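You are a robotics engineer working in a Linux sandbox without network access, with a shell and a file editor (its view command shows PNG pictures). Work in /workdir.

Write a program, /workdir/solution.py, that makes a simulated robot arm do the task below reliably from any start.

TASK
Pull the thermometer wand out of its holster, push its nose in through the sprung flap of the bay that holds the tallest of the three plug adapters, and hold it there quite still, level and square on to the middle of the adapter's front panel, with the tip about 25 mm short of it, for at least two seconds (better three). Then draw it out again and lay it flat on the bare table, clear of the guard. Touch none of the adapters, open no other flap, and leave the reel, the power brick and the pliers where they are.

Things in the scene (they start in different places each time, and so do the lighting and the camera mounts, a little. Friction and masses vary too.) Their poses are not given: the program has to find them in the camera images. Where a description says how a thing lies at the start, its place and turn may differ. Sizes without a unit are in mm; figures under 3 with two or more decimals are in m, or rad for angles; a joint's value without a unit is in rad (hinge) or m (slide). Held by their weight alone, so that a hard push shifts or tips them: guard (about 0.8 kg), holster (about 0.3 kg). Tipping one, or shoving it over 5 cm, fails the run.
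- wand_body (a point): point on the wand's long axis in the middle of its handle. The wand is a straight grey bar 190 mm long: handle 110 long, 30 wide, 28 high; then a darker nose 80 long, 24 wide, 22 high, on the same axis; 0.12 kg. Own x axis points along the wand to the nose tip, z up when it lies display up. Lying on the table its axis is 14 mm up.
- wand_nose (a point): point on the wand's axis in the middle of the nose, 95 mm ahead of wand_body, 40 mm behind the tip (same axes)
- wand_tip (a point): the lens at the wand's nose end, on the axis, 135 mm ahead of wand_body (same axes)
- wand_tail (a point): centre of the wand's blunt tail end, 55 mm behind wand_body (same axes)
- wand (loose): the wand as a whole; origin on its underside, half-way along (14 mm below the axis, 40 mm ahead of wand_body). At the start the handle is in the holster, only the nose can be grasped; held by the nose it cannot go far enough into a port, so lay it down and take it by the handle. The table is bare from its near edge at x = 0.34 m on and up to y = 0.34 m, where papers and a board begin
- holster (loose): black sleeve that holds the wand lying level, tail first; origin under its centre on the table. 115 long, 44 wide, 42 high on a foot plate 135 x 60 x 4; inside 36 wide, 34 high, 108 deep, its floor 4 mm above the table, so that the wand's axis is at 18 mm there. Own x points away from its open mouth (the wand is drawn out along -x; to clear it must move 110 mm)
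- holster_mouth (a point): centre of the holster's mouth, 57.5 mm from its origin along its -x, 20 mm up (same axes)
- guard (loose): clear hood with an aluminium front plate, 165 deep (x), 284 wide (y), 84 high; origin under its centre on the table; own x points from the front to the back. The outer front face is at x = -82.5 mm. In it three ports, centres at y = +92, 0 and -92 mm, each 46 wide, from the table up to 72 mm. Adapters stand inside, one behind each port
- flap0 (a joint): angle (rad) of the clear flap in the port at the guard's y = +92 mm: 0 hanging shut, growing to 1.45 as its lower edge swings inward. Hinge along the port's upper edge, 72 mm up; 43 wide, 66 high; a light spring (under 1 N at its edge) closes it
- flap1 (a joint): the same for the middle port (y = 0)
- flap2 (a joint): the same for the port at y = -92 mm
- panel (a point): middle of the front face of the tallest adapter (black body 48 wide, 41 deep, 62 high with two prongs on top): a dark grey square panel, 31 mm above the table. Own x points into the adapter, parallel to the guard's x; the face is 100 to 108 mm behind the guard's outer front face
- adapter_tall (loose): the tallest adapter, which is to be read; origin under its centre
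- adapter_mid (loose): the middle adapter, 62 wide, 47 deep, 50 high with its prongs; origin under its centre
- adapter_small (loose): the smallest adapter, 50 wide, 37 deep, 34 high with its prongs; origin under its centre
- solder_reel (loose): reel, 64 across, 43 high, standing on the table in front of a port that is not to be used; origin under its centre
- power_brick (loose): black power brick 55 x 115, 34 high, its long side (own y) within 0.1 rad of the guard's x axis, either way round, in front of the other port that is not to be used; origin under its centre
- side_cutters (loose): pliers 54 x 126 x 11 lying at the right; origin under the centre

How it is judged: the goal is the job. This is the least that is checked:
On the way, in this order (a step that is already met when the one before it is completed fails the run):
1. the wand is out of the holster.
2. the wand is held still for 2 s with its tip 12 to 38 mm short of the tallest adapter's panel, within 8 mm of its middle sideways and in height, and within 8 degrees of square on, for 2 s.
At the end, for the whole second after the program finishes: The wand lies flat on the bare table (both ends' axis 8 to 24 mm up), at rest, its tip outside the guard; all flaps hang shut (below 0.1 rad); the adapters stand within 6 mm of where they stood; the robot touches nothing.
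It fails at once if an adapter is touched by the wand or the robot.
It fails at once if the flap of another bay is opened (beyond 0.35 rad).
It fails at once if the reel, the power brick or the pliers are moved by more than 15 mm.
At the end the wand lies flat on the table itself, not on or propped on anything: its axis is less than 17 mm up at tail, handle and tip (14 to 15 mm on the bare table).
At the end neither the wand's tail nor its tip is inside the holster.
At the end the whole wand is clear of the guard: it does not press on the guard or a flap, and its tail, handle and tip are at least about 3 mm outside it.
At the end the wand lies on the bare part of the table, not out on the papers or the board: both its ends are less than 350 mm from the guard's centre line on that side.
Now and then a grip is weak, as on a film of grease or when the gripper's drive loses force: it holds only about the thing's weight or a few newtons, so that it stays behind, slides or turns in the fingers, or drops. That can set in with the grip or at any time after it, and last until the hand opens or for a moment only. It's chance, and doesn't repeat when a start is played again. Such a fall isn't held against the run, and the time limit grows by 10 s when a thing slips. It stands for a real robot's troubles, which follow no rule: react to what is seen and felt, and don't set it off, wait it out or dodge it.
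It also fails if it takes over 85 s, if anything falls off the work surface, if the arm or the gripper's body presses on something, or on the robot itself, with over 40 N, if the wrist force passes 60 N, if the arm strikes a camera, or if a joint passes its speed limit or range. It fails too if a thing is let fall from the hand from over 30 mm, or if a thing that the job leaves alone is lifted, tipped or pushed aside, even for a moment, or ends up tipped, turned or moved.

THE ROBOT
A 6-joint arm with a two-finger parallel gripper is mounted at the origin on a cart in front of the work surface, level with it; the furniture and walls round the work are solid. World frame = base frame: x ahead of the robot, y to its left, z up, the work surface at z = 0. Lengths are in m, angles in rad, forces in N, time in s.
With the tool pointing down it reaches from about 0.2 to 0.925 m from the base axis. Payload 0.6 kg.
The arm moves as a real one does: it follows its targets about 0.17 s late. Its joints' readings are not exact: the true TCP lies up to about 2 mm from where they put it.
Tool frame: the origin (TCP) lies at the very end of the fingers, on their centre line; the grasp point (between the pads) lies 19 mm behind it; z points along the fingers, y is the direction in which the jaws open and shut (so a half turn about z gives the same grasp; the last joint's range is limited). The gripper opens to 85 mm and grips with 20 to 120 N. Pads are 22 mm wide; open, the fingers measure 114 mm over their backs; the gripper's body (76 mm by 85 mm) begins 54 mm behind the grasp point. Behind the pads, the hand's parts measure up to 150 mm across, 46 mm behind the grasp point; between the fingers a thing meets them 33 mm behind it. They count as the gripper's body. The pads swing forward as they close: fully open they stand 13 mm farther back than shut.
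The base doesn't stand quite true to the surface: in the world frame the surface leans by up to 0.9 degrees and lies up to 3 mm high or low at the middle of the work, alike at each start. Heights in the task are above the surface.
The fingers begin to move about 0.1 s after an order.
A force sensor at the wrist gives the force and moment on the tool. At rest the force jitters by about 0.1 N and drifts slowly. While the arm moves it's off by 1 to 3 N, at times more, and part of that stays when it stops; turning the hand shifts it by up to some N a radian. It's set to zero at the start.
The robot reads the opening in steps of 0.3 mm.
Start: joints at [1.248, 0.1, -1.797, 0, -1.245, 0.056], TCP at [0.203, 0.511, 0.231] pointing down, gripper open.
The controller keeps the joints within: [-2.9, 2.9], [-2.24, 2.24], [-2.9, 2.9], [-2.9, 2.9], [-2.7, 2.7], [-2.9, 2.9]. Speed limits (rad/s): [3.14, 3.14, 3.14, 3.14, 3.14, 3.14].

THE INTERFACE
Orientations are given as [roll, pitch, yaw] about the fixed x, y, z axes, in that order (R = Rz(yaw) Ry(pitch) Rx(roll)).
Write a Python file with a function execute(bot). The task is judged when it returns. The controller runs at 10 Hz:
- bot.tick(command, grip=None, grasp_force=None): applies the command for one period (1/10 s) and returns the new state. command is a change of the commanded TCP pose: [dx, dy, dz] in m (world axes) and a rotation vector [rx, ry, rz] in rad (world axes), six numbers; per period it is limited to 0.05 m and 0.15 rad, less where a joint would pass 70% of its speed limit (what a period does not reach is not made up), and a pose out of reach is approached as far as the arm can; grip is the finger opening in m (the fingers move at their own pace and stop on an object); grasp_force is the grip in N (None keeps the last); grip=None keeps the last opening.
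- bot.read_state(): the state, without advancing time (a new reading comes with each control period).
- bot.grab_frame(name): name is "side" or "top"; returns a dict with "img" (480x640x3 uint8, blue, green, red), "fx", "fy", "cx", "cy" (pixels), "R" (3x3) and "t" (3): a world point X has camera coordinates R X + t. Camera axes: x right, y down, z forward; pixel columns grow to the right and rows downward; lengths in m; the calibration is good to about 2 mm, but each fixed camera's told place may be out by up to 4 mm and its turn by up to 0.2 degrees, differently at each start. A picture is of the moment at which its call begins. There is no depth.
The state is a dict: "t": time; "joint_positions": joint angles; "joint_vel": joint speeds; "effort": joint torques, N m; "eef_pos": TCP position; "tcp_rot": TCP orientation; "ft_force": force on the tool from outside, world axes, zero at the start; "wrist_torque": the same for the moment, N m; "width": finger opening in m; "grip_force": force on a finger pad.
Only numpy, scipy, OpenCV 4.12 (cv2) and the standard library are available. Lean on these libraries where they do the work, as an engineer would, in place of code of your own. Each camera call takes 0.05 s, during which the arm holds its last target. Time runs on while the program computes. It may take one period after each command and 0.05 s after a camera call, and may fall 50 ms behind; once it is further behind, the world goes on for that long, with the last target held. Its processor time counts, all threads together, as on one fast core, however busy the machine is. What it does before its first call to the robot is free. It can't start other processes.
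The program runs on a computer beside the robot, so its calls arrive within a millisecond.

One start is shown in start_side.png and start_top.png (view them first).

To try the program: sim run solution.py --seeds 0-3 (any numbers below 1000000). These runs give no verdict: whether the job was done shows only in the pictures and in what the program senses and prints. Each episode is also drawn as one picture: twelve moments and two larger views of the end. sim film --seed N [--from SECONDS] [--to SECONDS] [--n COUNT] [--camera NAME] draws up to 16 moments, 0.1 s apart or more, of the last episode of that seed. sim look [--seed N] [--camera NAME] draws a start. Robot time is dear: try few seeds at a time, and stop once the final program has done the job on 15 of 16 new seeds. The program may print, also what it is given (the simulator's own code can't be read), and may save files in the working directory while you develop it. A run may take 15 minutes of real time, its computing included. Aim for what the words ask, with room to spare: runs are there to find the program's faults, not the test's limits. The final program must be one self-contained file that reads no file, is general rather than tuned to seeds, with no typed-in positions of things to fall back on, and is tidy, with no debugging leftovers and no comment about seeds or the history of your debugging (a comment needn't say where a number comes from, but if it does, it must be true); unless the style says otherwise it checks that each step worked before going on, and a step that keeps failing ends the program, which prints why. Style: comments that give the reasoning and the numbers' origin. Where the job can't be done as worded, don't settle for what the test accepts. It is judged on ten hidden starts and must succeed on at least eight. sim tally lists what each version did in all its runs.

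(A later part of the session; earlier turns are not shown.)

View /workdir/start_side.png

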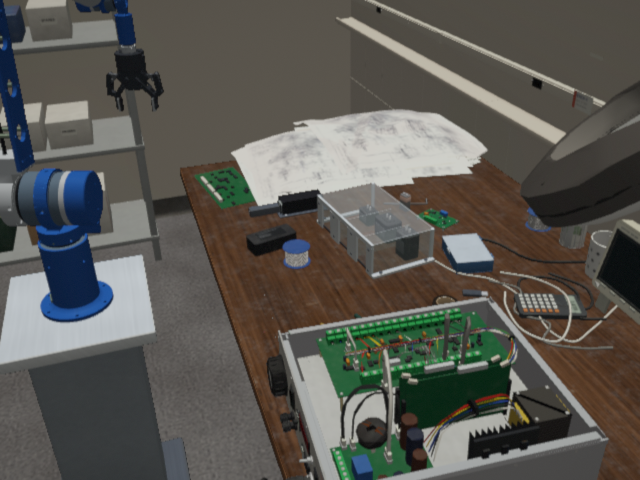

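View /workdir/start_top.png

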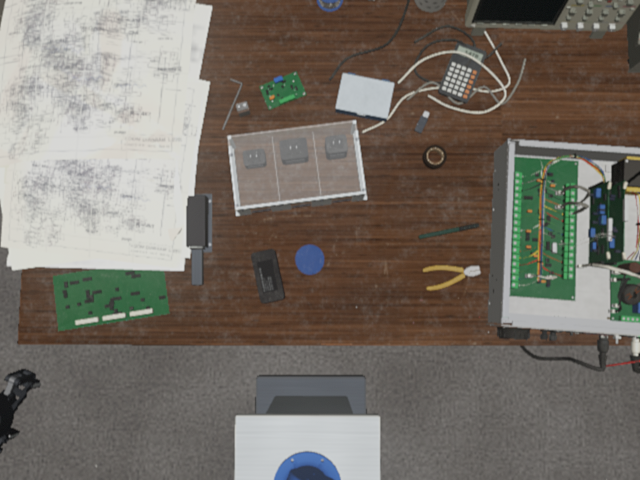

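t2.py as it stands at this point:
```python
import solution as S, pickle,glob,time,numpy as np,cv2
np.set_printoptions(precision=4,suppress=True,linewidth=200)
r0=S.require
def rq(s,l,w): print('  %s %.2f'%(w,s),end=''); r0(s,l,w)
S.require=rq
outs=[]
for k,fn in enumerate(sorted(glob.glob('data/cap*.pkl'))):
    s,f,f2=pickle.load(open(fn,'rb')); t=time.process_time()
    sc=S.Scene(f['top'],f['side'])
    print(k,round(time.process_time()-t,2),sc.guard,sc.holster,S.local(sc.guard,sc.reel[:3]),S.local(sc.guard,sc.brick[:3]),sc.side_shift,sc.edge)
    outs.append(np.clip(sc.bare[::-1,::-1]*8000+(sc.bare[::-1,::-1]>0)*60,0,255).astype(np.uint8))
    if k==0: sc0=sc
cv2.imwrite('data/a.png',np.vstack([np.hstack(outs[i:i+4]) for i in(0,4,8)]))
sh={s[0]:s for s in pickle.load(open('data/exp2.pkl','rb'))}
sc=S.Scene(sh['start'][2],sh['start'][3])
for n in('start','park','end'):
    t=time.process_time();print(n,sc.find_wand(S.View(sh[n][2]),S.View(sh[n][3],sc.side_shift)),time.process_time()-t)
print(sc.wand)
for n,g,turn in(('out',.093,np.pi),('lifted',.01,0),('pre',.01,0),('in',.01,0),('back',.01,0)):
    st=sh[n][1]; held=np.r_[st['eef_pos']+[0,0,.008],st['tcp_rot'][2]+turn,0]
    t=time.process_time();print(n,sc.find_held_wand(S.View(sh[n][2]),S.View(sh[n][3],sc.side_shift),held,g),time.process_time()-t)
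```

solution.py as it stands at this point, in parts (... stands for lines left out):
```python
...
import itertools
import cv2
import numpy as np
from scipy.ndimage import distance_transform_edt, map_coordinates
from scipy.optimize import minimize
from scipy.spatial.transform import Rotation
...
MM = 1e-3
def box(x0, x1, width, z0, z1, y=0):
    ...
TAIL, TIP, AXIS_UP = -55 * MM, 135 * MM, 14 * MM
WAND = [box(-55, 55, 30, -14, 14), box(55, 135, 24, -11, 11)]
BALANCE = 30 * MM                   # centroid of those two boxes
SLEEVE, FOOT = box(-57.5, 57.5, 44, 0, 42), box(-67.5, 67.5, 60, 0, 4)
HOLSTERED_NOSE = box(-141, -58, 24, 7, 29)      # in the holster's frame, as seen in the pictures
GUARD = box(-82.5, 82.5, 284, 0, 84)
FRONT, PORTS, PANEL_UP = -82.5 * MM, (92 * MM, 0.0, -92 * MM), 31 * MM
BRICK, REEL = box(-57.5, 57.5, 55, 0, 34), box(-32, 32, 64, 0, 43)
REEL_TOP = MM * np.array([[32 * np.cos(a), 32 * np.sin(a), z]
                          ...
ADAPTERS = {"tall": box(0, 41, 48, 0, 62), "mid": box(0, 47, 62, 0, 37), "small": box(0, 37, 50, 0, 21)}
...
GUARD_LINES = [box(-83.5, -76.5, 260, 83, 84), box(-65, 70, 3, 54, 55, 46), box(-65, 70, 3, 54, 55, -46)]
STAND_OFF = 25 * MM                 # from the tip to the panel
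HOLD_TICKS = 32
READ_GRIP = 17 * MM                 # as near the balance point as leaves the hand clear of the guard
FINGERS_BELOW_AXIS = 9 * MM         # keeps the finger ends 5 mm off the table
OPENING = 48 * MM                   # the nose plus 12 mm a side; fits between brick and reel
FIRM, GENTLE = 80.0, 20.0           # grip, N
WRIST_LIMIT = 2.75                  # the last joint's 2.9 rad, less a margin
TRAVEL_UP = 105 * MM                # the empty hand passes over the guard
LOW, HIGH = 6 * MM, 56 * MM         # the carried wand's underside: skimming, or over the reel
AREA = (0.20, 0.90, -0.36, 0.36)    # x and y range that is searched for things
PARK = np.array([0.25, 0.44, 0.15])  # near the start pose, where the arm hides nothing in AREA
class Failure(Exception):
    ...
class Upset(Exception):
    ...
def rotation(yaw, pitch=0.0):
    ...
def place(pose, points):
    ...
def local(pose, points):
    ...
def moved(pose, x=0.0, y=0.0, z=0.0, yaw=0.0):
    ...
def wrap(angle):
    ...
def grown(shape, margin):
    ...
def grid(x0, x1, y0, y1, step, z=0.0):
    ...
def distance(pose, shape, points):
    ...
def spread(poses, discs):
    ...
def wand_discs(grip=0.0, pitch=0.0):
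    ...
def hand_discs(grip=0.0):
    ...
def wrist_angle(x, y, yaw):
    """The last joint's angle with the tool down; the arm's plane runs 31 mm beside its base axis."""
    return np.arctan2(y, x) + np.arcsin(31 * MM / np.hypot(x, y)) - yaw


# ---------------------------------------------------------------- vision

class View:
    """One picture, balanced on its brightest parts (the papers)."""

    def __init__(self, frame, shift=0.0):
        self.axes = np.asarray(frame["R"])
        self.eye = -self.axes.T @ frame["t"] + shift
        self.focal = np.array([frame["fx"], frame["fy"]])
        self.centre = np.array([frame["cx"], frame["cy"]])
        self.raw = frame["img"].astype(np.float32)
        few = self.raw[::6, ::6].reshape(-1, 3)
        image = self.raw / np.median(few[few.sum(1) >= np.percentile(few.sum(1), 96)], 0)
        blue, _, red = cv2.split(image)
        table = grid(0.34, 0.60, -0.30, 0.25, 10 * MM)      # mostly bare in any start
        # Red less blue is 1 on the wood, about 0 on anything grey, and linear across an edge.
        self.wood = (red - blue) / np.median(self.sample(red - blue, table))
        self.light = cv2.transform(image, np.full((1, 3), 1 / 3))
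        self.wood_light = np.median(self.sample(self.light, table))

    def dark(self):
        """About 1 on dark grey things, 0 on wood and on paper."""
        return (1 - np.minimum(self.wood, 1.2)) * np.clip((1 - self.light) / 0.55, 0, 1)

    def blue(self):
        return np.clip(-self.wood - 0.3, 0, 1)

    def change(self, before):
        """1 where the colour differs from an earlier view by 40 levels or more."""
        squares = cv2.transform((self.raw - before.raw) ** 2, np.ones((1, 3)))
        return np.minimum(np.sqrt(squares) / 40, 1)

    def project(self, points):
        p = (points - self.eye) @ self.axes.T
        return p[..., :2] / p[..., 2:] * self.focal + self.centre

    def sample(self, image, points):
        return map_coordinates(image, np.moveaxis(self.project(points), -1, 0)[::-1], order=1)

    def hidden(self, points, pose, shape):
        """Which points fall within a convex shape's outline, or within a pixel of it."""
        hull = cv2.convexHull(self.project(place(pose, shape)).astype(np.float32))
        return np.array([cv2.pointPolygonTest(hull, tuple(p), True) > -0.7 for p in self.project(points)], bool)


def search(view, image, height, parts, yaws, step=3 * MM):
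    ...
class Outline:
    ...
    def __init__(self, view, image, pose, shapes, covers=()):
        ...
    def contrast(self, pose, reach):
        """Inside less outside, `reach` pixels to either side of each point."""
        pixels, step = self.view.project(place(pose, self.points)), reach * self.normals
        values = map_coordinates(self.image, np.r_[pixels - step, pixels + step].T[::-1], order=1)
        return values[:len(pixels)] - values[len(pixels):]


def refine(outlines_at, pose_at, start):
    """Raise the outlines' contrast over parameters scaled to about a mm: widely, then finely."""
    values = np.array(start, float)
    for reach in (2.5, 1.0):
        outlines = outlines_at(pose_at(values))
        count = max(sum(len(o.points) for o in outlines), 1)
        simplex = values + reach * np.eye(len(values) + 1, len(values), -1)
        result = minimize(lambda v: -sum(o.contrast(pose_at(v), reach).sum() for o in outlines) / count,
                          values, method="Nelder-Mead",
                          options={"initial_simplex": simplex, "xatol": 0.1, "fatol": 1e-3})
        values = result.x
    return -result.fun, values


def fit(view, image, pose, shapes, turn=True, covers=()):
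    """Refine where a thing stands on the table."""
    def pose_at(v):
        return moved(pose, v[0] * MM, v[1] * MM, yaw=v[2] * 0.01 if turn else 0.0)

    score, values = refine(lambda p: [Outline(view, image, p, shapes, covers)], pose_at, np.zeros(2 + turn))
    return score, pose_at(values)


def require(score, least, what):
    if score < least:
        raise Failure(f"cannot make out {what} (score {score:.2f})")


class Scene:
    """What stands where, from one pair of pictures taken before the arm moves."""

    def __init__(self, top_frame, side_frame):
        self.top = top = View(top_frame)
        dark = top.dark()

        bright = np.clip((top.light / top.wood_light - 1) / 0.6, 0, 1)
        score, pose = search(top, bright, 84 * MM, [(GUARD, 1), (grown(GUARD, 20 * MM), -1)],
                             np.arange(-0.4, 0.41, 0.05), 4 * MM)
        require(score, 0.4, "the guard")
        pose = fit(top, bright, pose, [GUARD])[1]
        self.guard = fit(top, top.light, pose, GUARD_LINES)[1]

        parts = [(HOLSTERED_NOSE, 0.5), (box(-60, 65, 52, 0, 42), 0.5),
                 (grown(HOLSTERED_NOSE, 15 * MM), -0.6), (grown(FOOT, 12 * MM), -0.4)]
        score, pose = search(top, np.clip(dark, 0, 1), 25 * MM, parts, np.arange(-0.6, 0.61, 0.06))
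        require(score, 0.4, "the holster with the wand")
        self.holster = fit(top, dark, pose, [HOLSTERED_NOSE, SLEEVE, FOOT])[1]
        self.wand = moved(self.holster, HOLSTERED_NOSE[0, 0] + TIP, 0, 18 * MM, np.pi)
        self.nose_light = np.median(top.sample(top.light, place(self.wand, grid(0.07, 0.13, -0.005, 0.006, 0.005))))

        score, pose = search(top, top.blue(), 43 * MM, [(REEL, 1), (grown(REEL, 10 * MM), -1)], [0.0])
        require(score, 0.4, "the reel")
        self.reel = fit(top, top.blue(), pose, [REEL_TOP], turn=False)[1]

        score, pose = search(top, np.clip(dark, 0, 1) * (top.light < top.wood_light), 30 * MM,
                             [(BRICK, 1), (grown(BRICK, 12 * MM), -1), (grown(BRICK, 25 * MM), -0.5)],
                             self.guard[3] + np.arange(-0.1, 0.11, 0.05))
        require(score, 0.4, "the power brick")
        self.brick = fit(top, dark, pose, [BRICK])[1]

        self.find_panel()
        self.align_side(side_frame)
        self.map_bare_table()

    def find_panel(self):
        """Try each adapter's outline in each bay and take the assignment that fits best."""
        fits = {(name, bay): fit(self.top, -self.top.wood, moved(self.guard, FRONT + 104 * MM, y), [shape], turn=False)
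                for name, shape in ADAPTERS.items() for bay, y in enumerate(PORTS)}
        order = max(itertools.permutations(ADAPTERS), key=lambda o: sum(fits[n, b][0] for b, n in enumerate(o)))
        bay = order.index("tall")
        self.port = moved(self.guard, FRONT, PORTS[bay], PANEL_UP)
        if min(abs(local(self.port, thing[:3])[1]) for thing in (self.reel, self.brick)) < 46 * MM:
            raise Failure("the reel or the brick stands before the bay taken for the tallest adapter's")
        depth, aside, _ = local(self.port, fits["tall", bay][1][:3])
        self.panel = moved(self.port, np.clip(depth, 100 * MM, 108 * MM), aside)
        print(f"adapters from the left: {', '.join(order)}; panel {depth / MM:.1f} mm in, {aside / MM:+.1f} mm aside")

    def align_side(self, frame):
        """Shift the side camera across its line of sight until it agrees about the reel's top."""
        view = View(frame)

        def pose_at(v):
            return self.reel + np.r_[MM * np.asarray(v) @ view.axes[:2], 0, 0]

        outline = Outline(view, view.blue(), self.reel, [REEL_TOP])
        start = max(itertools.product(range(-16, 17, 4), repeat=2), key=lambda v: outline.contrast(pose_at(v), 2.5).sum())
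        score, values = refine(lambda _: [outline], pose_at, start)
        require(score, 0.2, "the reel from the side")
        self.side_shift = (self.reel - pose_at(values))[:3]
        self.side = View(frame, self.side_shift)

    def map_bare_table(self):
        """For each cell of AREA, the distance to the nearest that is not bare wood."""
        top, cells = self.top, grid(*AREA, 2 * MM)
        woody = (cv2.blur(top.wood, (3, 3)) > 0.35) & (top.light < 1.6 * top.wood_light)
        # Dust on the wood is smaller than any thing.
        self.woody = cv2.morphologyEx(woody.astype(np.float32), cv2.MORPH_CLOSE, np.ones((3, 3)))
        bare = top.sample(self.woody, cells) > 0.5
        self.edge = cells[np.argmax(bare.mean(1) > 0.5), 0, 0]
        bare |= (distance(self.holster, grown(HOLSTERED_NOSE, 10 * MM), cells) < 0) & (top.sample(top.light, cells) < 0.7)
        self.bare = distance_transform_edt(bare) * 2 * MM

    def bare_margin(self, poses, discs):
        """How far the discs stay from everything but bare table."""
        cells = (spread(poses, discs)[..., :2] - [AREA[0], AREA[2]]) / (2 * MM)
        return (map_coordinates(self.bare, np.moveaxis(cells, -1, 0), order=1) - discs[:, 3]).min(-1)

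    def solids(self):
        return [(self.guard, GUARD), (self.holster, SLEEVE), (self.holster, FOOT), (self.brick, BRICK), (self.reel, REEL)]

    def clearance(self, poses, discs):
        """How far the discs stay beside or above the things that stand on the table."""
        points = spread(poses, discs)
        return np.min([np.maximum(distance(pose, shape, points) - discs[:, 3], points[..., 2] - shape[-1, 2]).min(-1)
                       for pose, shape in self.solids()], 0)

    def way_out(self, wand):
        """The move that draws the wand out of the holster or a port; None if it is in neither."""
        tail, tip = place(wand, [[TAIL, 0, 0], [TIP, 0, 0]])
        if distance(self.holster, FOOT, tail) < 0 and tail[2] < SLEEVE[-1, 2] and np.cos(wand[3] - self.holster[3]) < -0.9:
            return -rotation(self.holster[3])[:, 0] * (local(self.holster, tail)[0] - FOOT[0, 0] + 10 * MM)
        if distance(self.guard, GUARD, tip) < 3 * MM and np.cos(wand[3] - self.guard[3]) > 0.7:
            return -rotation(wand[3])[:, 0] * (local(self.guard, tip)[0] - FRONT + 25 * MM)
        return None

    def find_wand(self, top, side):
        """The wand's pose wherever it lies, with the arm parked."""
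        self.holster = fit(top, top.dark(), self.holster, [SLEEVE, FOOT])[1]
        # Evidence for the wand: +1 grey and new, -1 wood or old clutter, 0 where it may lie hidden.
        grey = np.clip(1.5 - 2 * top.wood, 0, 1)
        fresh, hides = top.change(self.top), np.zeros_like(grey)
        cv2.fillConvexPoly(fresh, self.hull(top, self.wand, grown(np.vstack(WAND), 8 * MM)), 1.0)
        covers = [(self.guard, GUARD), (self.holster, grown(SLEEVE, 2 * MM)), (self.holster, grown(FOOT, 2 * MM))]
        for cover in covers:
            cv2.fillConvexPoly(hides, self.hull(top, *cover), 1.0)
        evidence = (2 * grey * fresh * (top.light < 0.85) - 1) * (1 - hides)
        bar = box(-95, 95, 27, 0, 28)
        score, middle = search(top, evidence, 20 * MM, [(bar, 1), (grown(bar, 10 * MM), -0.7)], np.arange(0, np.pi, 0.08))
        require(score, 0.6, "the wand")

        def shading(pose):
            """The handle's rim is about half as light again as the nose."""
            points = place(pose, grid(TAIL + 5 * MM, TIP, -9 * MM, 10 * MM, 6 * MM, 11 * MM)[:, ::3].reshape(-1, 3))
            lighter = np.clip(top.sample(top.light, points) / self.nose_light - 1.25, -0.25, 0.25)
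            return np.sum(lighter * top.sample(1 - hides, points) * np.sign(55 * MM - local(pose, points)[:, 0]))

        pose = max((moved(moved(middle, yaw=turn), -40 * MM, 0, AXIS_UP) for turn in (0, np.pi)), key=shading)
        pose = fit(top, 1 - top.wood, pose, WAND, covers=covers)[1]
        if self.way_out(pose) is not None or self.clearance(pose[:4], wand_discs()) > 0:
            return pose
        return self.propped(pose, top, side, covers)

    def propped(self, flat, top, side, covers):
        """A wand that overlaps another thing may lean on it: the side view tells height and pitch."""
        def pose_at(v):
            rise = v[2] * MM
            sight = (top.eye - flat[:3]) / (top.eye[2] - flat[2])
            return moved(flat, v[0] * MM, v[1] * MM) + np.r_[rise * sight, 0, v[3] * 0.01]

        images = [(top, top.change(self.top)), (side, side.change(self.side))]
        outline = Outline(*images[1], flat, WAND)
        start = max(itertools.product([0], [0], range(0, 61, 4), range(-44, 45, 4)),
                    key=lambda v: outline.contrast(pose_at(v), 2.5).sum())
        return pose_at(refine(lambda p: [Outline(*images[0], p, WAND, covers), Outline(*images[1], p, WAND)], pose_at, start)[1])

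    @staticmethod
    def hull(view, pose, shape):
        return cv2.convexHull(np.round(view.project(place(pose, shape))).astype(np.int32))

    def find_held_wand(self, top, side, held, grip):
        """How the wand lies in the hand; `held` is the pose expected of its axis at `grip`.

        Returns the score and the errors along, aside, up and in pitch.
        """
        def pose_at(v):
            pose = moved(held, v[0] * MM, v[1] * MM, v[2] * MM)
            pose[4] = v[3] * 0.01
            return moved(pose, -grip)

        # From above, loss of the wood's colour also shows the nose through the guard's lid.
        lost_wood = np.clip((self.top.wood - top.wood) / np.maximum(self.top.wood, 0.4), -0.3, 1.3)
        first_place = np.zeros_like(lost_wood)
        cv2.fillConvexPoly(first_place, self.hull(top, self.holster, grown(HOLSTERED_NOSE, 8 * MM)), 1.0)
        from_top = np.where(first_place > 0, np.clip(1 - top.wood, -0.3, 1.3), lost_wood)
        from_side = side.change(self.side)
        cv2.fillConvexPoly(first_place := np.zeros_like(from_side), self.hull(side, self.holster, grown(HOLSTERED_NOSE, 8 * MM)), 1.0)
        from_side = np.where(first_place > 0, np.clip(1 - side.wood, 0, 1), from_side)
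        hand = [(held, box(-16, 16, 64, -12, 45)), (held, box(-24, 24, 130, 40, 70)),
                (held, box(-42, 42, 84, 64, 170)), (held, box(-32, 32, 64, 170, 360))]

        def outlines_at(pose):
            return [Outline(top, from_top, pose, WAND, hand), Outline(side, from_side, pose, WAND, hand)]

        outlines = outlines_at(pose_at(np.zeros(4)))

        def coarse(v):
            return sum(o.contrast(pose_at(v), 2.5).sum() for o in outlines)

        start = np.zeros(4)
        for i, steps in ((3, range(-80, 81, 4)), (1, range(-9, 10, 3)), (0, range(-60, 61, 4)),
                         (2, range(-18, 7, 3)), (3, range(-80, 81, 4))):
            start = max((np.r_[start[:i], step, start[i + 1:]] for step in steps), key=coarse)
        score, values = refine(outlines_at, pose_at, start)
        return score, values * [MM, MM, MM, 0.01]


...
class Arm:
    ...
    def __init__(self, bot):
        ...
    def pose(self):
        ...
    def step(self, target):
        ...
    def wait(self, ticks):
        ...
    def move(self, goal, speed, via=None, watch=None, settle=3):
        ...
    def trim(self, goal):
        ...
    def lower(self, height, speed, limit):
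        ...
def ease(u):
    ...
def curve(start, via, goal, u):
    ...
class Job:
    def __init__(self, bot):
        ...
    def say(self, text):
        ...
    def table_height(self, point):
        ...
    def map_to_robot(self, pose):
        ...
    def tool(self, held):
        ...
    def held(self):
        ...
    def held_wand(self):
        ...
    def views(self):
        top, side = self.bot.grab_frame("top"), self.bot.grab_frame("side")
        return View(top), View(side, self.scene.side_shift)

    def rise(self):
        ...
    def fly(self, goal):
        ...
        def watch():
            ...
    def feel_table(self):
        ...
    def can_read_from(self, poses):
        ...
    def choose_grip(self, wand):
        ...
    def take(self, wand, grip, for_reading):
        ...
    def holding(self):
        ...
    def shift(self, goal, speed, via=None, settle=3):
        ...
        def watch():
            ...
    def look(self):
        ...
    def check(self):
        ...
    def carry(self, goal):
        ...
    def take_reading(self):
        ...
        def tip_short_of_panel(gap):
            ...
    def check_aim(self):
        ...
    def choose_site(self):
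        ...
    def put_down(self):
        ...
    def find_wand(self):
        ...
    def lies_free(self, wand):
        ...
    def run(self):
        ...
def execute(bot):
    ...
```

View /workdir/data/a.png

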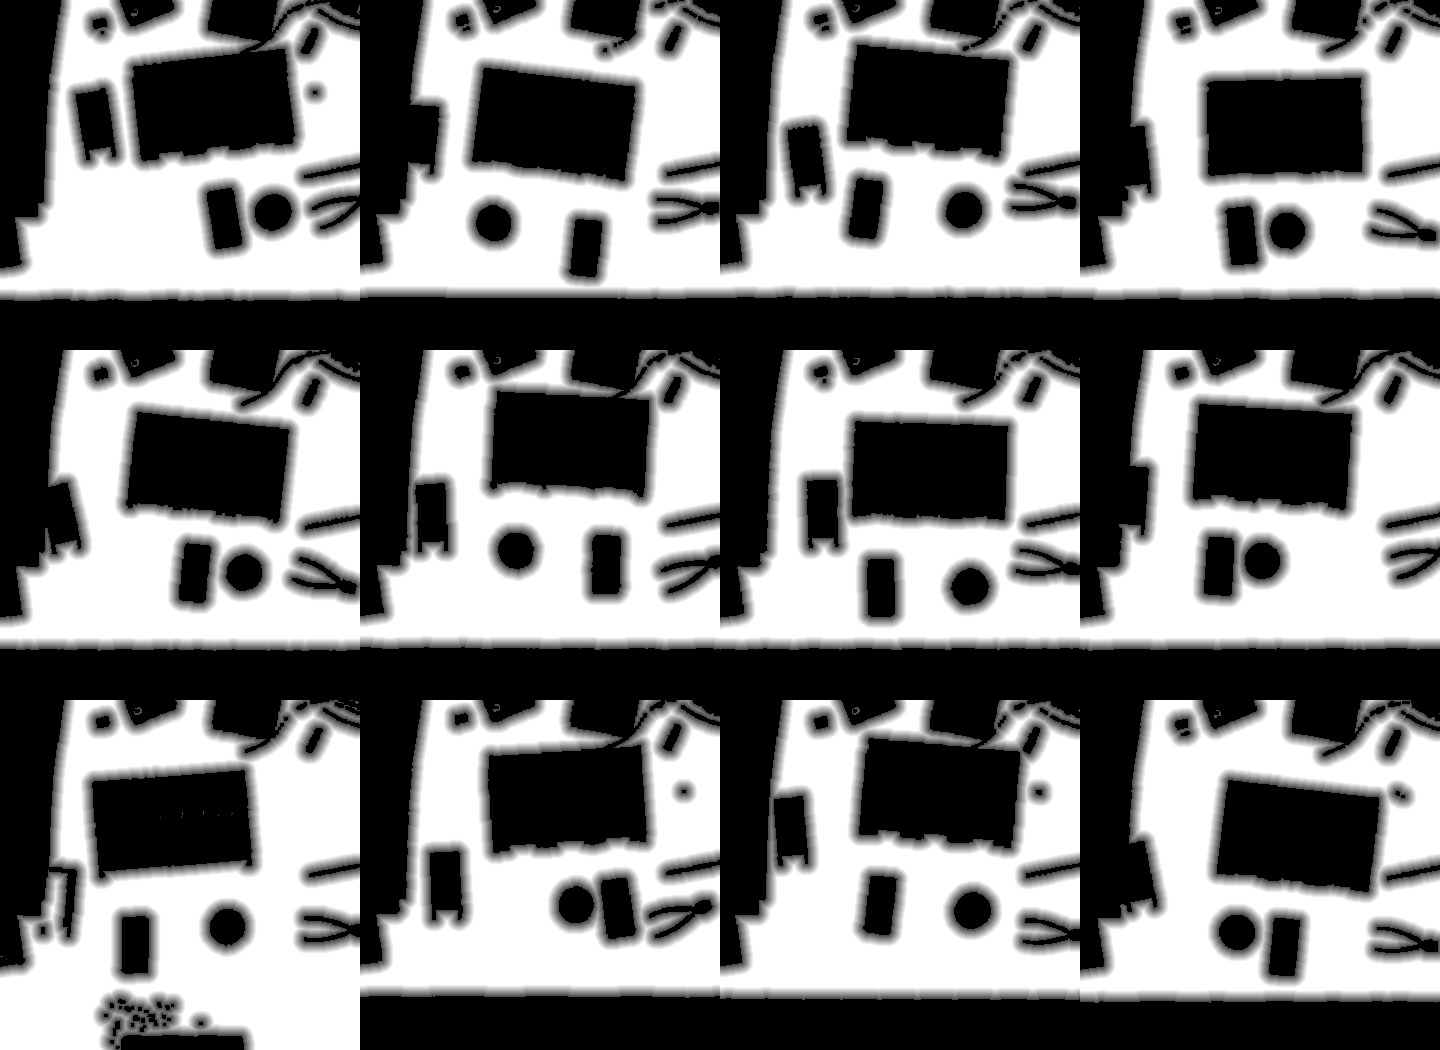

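```bash
cd /workdir; cat > t3.py <<'E'
import solution as S, pickle,glob,time,numpy as np,cv2
np.set_printoptions(precision=2,suppress=True,linewidth=200)
outs=[]
for k,fn in enumerate(sorted(glob.glob('data/cap*.pkl'))):
    s,f,f2=pickle.load(open(fn,'rb'))
    v=S.View(f['top']); vs=S.View(f['side'])
    few=v.raw[::6,::6].reshape(-1,3); w=np.median(few[few.sum(1) >= np.percentile(few.sum(1), 96)], 0)
    fl=S.grid(.2,.28,-.3,-.15,.005); tb=S.grid(.31,.36,-.3,.3,.003)
    print(k,w,np.median(v.raw[360:400,100:200].reshape(-1,3),0),np.median(v.sample(v.wood,fl)),np.percentile(v.sample(v.wood,tb),[.1,1,5,50,95]),v.wood_light)
    outs.append(np.clip(np.vstack([v.wood[100:370,130:480],vs.wood[150:320,170:520]])*150+60,0,255).astype(np.uint8))
cv2.imwrite('data/a.png',np.vstack([np.hstack(outs[i:i+4]) for i in(0,4,8)]))
E
python3 t3.py
```

View /workdir/data/a.png

```text
0 [195. 217. 224.] [ 85.  97. 106.] 0.22448854 [0.69 0.79 0.88 1.09 1.29] 0.31305563
1 [216. 226. 229.] [ 88.  96. 105.] 0.25377613 [0.13 0.18 0.85 1.08 1.26] 0.32605374
2 [203. 218. 222.] [ 87.5  97.  104. ] 0.23028368 [0.63 0.76 0.86 1.1  1.3 ] 0.3141938
3 [208. 217. 225.] [ 90.  96. 105.] 0.18183017 [0.71 0.8  0.89 1.08 1.27] 0.34008995
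4 [214. 217. 215.] [93. 94. 97.] 0.07947694 [0.66 0.77 0.87 1.09 1.29] 0.29653373
5 [216. 217. 214.] [94. 96. 97.] 0.104013756 [0.66 0.76 0.86 1.09 1.29] 0.29950956
6 [211. 216. 215.] [93. 97. 99.] 0.13197622 [0.7  0.81 0.92 1.14 1.34] 0.32168925
7 [217. 216. 215.] [ 98.  97. 100.] 0.075417146 [0.69 0.78 0.87 1.08 1.27] 0.29620057
8 [221. 217. 207.] [83. 96. 99.] 0.5127262 [-0.22  0.14  0.86  1.07  1.26] 0.30719224
9 [216. 217. 215.] [95. 96. 98.] 0.09005475 [0.65 0.77 0.87 1.1  1.31] 0.2997957
10 [199. 215. 225.] [ 85.  95. 106.] 0.2337616 [0.71 0.8  0.87 1.07 1.26] 0.32518795
11 [205. 218. 224.] [ 91.  99. 108.] 0.21273373 [-0.01  0.02  0.86  1.11  1.29] 0.3202911
```

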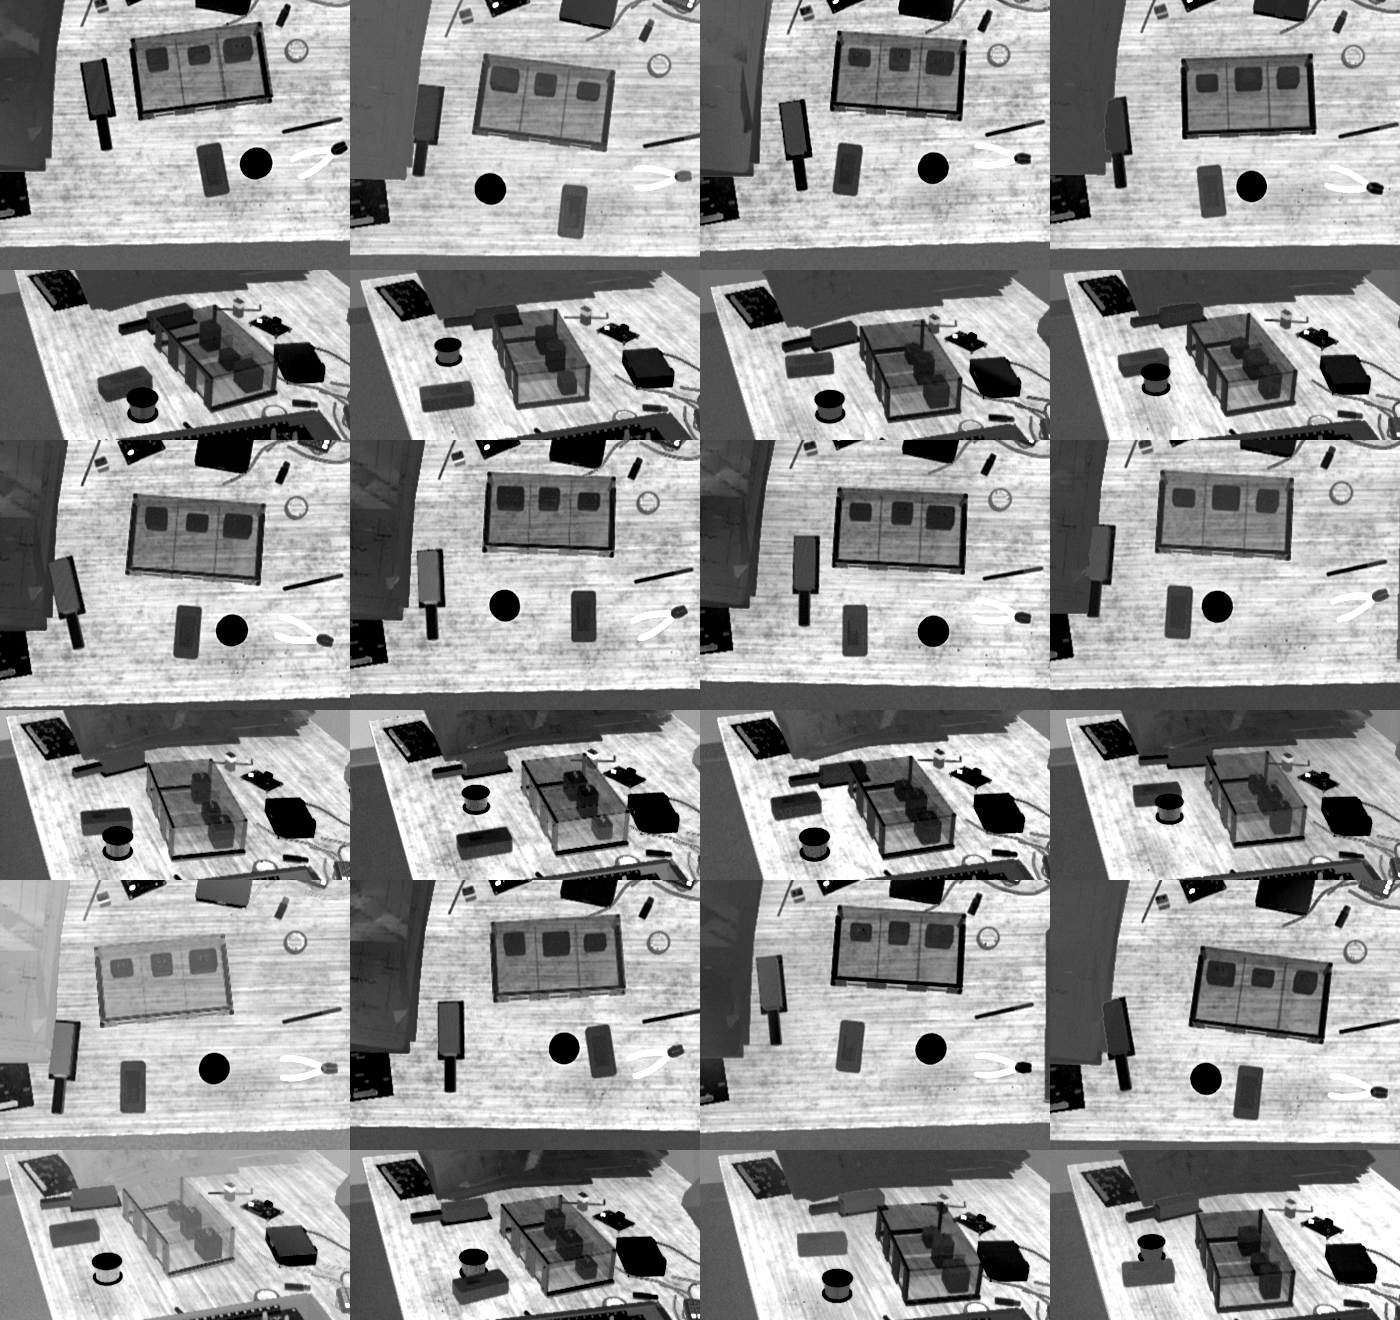

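```bash
cd /workdir; python3 - <<'E'
s=open('solution.py').read()
def R(a,b):
    global s
    assert s.count(a)==1,(a,s.count(a)); s=s.replace(a,b)
R(s[s.index('class View:'):s.index('    def dark(self)')],'''class View:
    """One picture. A later view takes its colour balance and its camera from the `first`."""

    def __init__(self, frame, first=None):
        self.axes = np.asarray(frame["R"])
        self.eye = first.eye if first else -self.axes.T @ frame["t"]
        self.focal = np.array([frame["fx"], frame["fy"]])
        self.centre = np.array([frame["cx"], frame["cy"]])
        self.raw = frame["img"].astype(np.float32)
        self.white, self.wood_red, self.wood_light = (first.white, first.wood_red, first.wood_light) if first else self.balance()
        # Red less blue is 1 on the wood, about 0 on anything grey, and linear across an edge.
        self.wood = cv2.transform(self.raw, np.array([[-1, 0, 1]]) / self.white / self.wood_red)
        self.light = cv2.transform(self.raw, np.ones((1, 3)) / self.white / 3)

    def balance(self):
        """White is the brightest tenth of the table (the papers); wood is most of its near part."""
        def colours(points):
            return np.stack([self.sample(c, points).ravel() for c in cv2.split(self.raw)], 1)

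        table = colours(grid(0.34, 0.90, -0.35, 0.60, 10 * MM))
        white = np.median(table[table.sum(1) >= np.percentile(table.sum(1), 90)], 0)
        wood = colours(grid(0.34, 0.60, -0.30, 0.25, 10 * MM)) / white
        return white, np.median(wood[:, 2] - wood[:, 0]), np.median(wood.mean(1))

''')
R('''        self.guard = fit(top, top.light, pose, GUARD_LINES)[1]
''','''        lines = Outline(top, top.light, pose, GUARD_LINES)
        pose = max((moved(pose, x * MM, y * MM) for x in range(-6, 7, 2) for y in range(-14, 15, 2)),
                   key=lambda p: lines.contrast(p, 1.0).sum())
        self.guard = fit(top, top.light, pose, GUARD_LINES, reaches=[1.0])[1]
''')
R('def refine(outlines_at, pose_at, start):','def refine(outlines_at, pose_at, start, reaches=(2.5, 1.0)):')
R('for reach in (2.5, 1.0):','for reach in reaches:')
R('turn=True, covers=()):','turn=True, covers=(), reaches=(2.5, 1.0)):')
R('pose_at, np.zeros(2 + turn))','pose_at, np.zeros(2 + turn), reaches)')
R('''        score, pose = search(top, np.clip(dark, 0, 1) * (top.light < top.wood_light), 30 * MM,
                             [(BRICK, 1), (grown(BRICK, 12 * MM), -1), (grown(BRICK, 25 * MM), -0.5)],
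''','''        score, pose = search(top, np.clip(dark, 0, 1) * ~top.mask(self.holster, grown(SLEEVE, 15 * MM)), 30 * MM,
                             [(BRICK, 1), (grown(BRICK, 12 * MM), -1)],
''')
R('''    def hidden(self''','''    def mask(self, pose, shape):
        """The pixels that a convex shape covers."""
        hull = cv2.convexHull(np.round(self.project(place(pose, shape))).astype(np.int32))
        return cv2.fillConvexPoly(np.zeros(self.light.shape, np.uint8), hull, 1) > 0

    def hidden(self''')
R(s[s.index('    @staticmethod\n    def hull'):s.index('    def find_held_wand')],'')
R('''        view = View(frame)
''','''        self.side = view = View(frame)
''')
R('''        self.side_shift = (self.reel - pose_at(values))[:3]
        self.side = View(frame, self.side_shift)
''','''        view.eye = view.eye + (self.reel - pose_at(values))[:3]
''')
R('return View(top), View(side, self.scene.side_shift)','return View(top, self.scene.top), View(side, self.scene.side)')
R('> 0.35) & (top.light','> 0.5) & (top.light')
R('''        self.woody = cv2.morph''','''        woody = cv2.morph''')
R('top.sample(self.woody, cells)','top.sample(woody, cells)')
R(s[s.index('        fresh, hides = top.change'):s.index('        bar = box(-95')],'''        fresh = np.maximum(top.change(self.top), top.mask(self.wand, grown(np.vstack(WAND), 8 * MM)))
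        covers = [(self.guard, GUARD), (self.holster, grown(SLEEVE, 2 * MM)), (self.holster, grown(FOOT, 2 * MM))]
        shown = np.float32(~np.any([top.mask(*cover) for cover in covers], 0))
        evidence = (2 * grey * fresh * (top.light < 0.85) - 1) * shown
''')
R('top.sample(1 - hides, points)','top.sample(shown, points)')
R('require(score, 0.6, "the wand")','require(score, 0.35, "the wand")')
R(s[s.index('        # From above, loss of'):s.index('        hand = [(held')],'''        # From above, loss of the wood's colour also shows the nose through the guard's lid.
        lost_wood = np.clip((self.top.wood - top.wood) / np.maximum(self.top.wood, 0.4), -0.3, 1.3)
        # Where the nose lay in the first pictures they show no background: there, take all but wood.
        first_place = self.wand, grown(WAND[1], 6 * MM)
        from_top = np.where(top.mask(*first_place), np.clip(1 - top.wood, -0.3, 1.3), lost_wood)
        from_side = np.where(side.mask(*first_place), np.clip(1 - side.wood, 0, 1), side.change(self.side))
''')
open('solution.py','w').write(s)
E
sed -i 's/S.View(sh\[n\]\[2\]),S.View(sh\[n\]\[3\],sc.side_shift)/S.View(sh[n][2],sc.top),S.View(sh[n][3],sc.side)/; s/,sc.side_shift,sc.edge/,sc.edge/' t2.py
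OMP_NUM_THREADS=1 OPENBLAS_NUM_THREADS=1 python3 t2.py
```

```text
  the guard 0.69  the holster with the wand 0.78  the reel 0.80  the power brick 0.87adapters from the left: tall, small, mid; panel 104.0 mm in, -0.8 mm aside
  the reel from the side 0.950 0.41 [ 0.6766 -0.0653  0.      0.1164  0.    ] [0.6494 0.1667 0.     0.1543 0.    ] [-0.2177 -0.09    0.    ] [-0.2175  0.0024  0.    ] 0.3000000000000001
  the guard 0.76  the holster with the wand 0.74  the reel 0.80  the power brick 0.80adapters from the left: mid, tall, small; panel 106.8 mm in, +2.5 mm aside
  the reel from the side 0.951 0.4 [ 0.6386 -0.0277  0.     -0.1267  0.    ] [ 0.6198  0.2352  0.     -0.1028  0.    ] [-0.2019  0.0915  0.    ] [-0.2265 -0.0929  0.    ] 0.3060000000000001
  the guard 0.73  the holster with the wand 0.73  the reel 0.81  the power brick 0.88adapters from the left: small, tall, mid; panel 105.2 mm in, +0.6 mm aside
  the reel from the side 0.962 0.42 [ 0.6837 -0.0554  0.     -0.1062  0.    ] [0.576  0.1849 0.     0.1182 0.    ] [-0.1999 -0.0919  0.    ] [-0.2163  0.0982  0.    ] 0.3060000000000001
  the guard 0.79  the holster with the wand 0.77  the reel 0.80  the power brick 0.85adapters from the left: small, mid, tall; panel 105.9 mm in, -0.0 mm aside
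  the reel from the side 0.963 0.4 [ 0.6338 -0.0496  0.      0.0233  0.    ] [0.5768 0.2524 0.     0.1117 0.    ] [-0.1986  0.      0.    ] [-0.2057  0.0891  0.    ] 0.3040000000000001
  the guard 0.73  the holster with the wand 0.68  the reel 0.82  the power brick 0.89adapters from the left: tall, small, mid; panel 106.1 mm in, -1.0 mm aside
  the reel from the side 0.954 0.39 [ 0.6517 -0.055   0.     -0.1114  0.    ] [0.5611 0.2383 0.     0.2229 0.    ] [-0.1908 -0.093   0.    ] [-0.2016  0.0023  0.    ] 0.3000000000000001
  the guard 0.70  the holster with the wand 0.61  the reel 0.81  the power brick 0.85adapters from the left: mid, tall, small; panel 103.6 mm in, +3.0 mm aside
  the reel from the side 0.985 0.4 [ 0.6965 -0.0596  0.     -0.0569  0.    ] [0.5632 0.2157 0.     0.0541 0.    ] [-0.2085  0.0931  0.    ] [-0.2245 -0.0847  0.    ] 0.3040000000000001
  the guard 0.75  the holster with the wand 0.72  the reel 0.81  the power brick 0.89adapters from the left: small, tall, mid; panel 106.9 mm in, -2.3 mm aside
  the reel from the side 0.976 0.39 [ 0.6445 -0.06    0.     -0.0289  0.    ] [0.5713 0.1535 0.     0.0244 0.    ] [-0.2186 -0.0843  0.    ] [-0.2255  0.0893  0.    ] 0.3020000000000001
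  the guard 0.72  the holster with the wand 0.75  the reel 0.81  the power brick 0.89adapters from the left: small, mid, tall; panel 104.6 mm in, -0.6 mm aside
  the reel from the side 0.967 0.39 [ 0.6726 -0.0246  0.     -0.068   0.    ] [ 0.5975  0.2551  0.     -0.0679  0.    ] [-0.1994  0.0057  0.    ] [-0.215   0.0889  0.    ] 0.3020000000000001
  the guard 0.75  the holster with the wand 0.66  the reel 0.82  the power brick 0.90adapters from the left: small, tall, mid; panel 102.7 mm in, -0.3 mm aside
  the reel from the side 0.988 0.39 [0.6393 0.0143 0.     0.0762 0.    ] [ 0.4948  0.2414  0.     -0.0908  0.    ] [-0.2045 -0.092   0.    ] [-0.2261  0.091   0.    ] 0.3020000000000001
  the guard 0.66  the holster with the wand 0.71  the reel 0.81  the power brick 0.83adapters from the left: tall, mid, small; panel 107.8 mm in, +2.2 mm aside
  the reel from the side 0.989 0.39 [ 0.6857 -0.0544  0.      0.0725  0.    ] [0.527  0.1871 0.     0.0435 0.    ] [-0.2019 -0.0021  0.    ] [-0.212  -0.0848  0.    ] 0.3080000000000001
  the guard 0.68  the holster with the wand 0.65  the reel 0.80  the power brick 0.86adapters from the left: small, tall, mid; panel 105.3 mm in, +2.8 mm aside
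  the reel from the side 0.9010 0.42 [ 0.6993 -0.0781  0.     -0.092   0.    ] [0.636  0.2171 0.     0.0897 0.    ] [-0.218  -0.0848  0.    ] [-0.2229  0.0956  0.    ] 0.3040000000000001
  the guard 0.77  the holster with the wand 0.74  the reel 0.80  the power brick 0.89adapters from the left: mid, small, tall; panel 106.8 mm in, -2.4 mm aside
  the reel from the side 0.9711 0.49 [ 0.6154 -0.0747  0.     -0.1214  0.    ] [0.5455 0.2467 0.     0.2063 0.    ] [-0.1964  0.0945  0.    ] [-0.2134  0.0002  0.    ] 0.2980000000000001
  the guard 0.69  the holster with the wand 0.78  the reel 0.80  the power brick 0.87adapters from the left: tall, small, mid; panel 104.0 mm in, -0.8 mm aside
  the reel from the side 0.95  the wand 0.59start [0.644  0.1671 0.014  3.3022 0.    ] 0.21815304199999996
  the wand 1.35park [0.5194 0.1584 0.014  3.0367 0.    ] 0.21836094299999953
  the wand 1.29end [0.441  0.009  0.014  0.1145 0.    ] 0.23204555200000065
[0.6435 0.1658 0.018  3.2959 0.    ]
out (np.float64(0.7436197996139526), array([ 0.0069, -0.0013,  0.003 , -0.0298])) 0.08651765499999975
lifted (np.float64(0.7744449377059937), array([ 0.018 , -0.0037,  0.0001, -0.0011])) 0.09202097699999978
pre (np.float64(0.8259871006011963), array([0.0098, 0.0048, 0.0006, 0.0073])) 0.07803154699999926
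in (np.float64(0.5539658665657043), array([0.0103, 0.0046, 0.    , 0.0181])) 0.08886909900000006
back (np.float64(0.816606342792511), array([0.0102, 0.0048, 0.0006, 0.0077])) 0.08855507699999965
```

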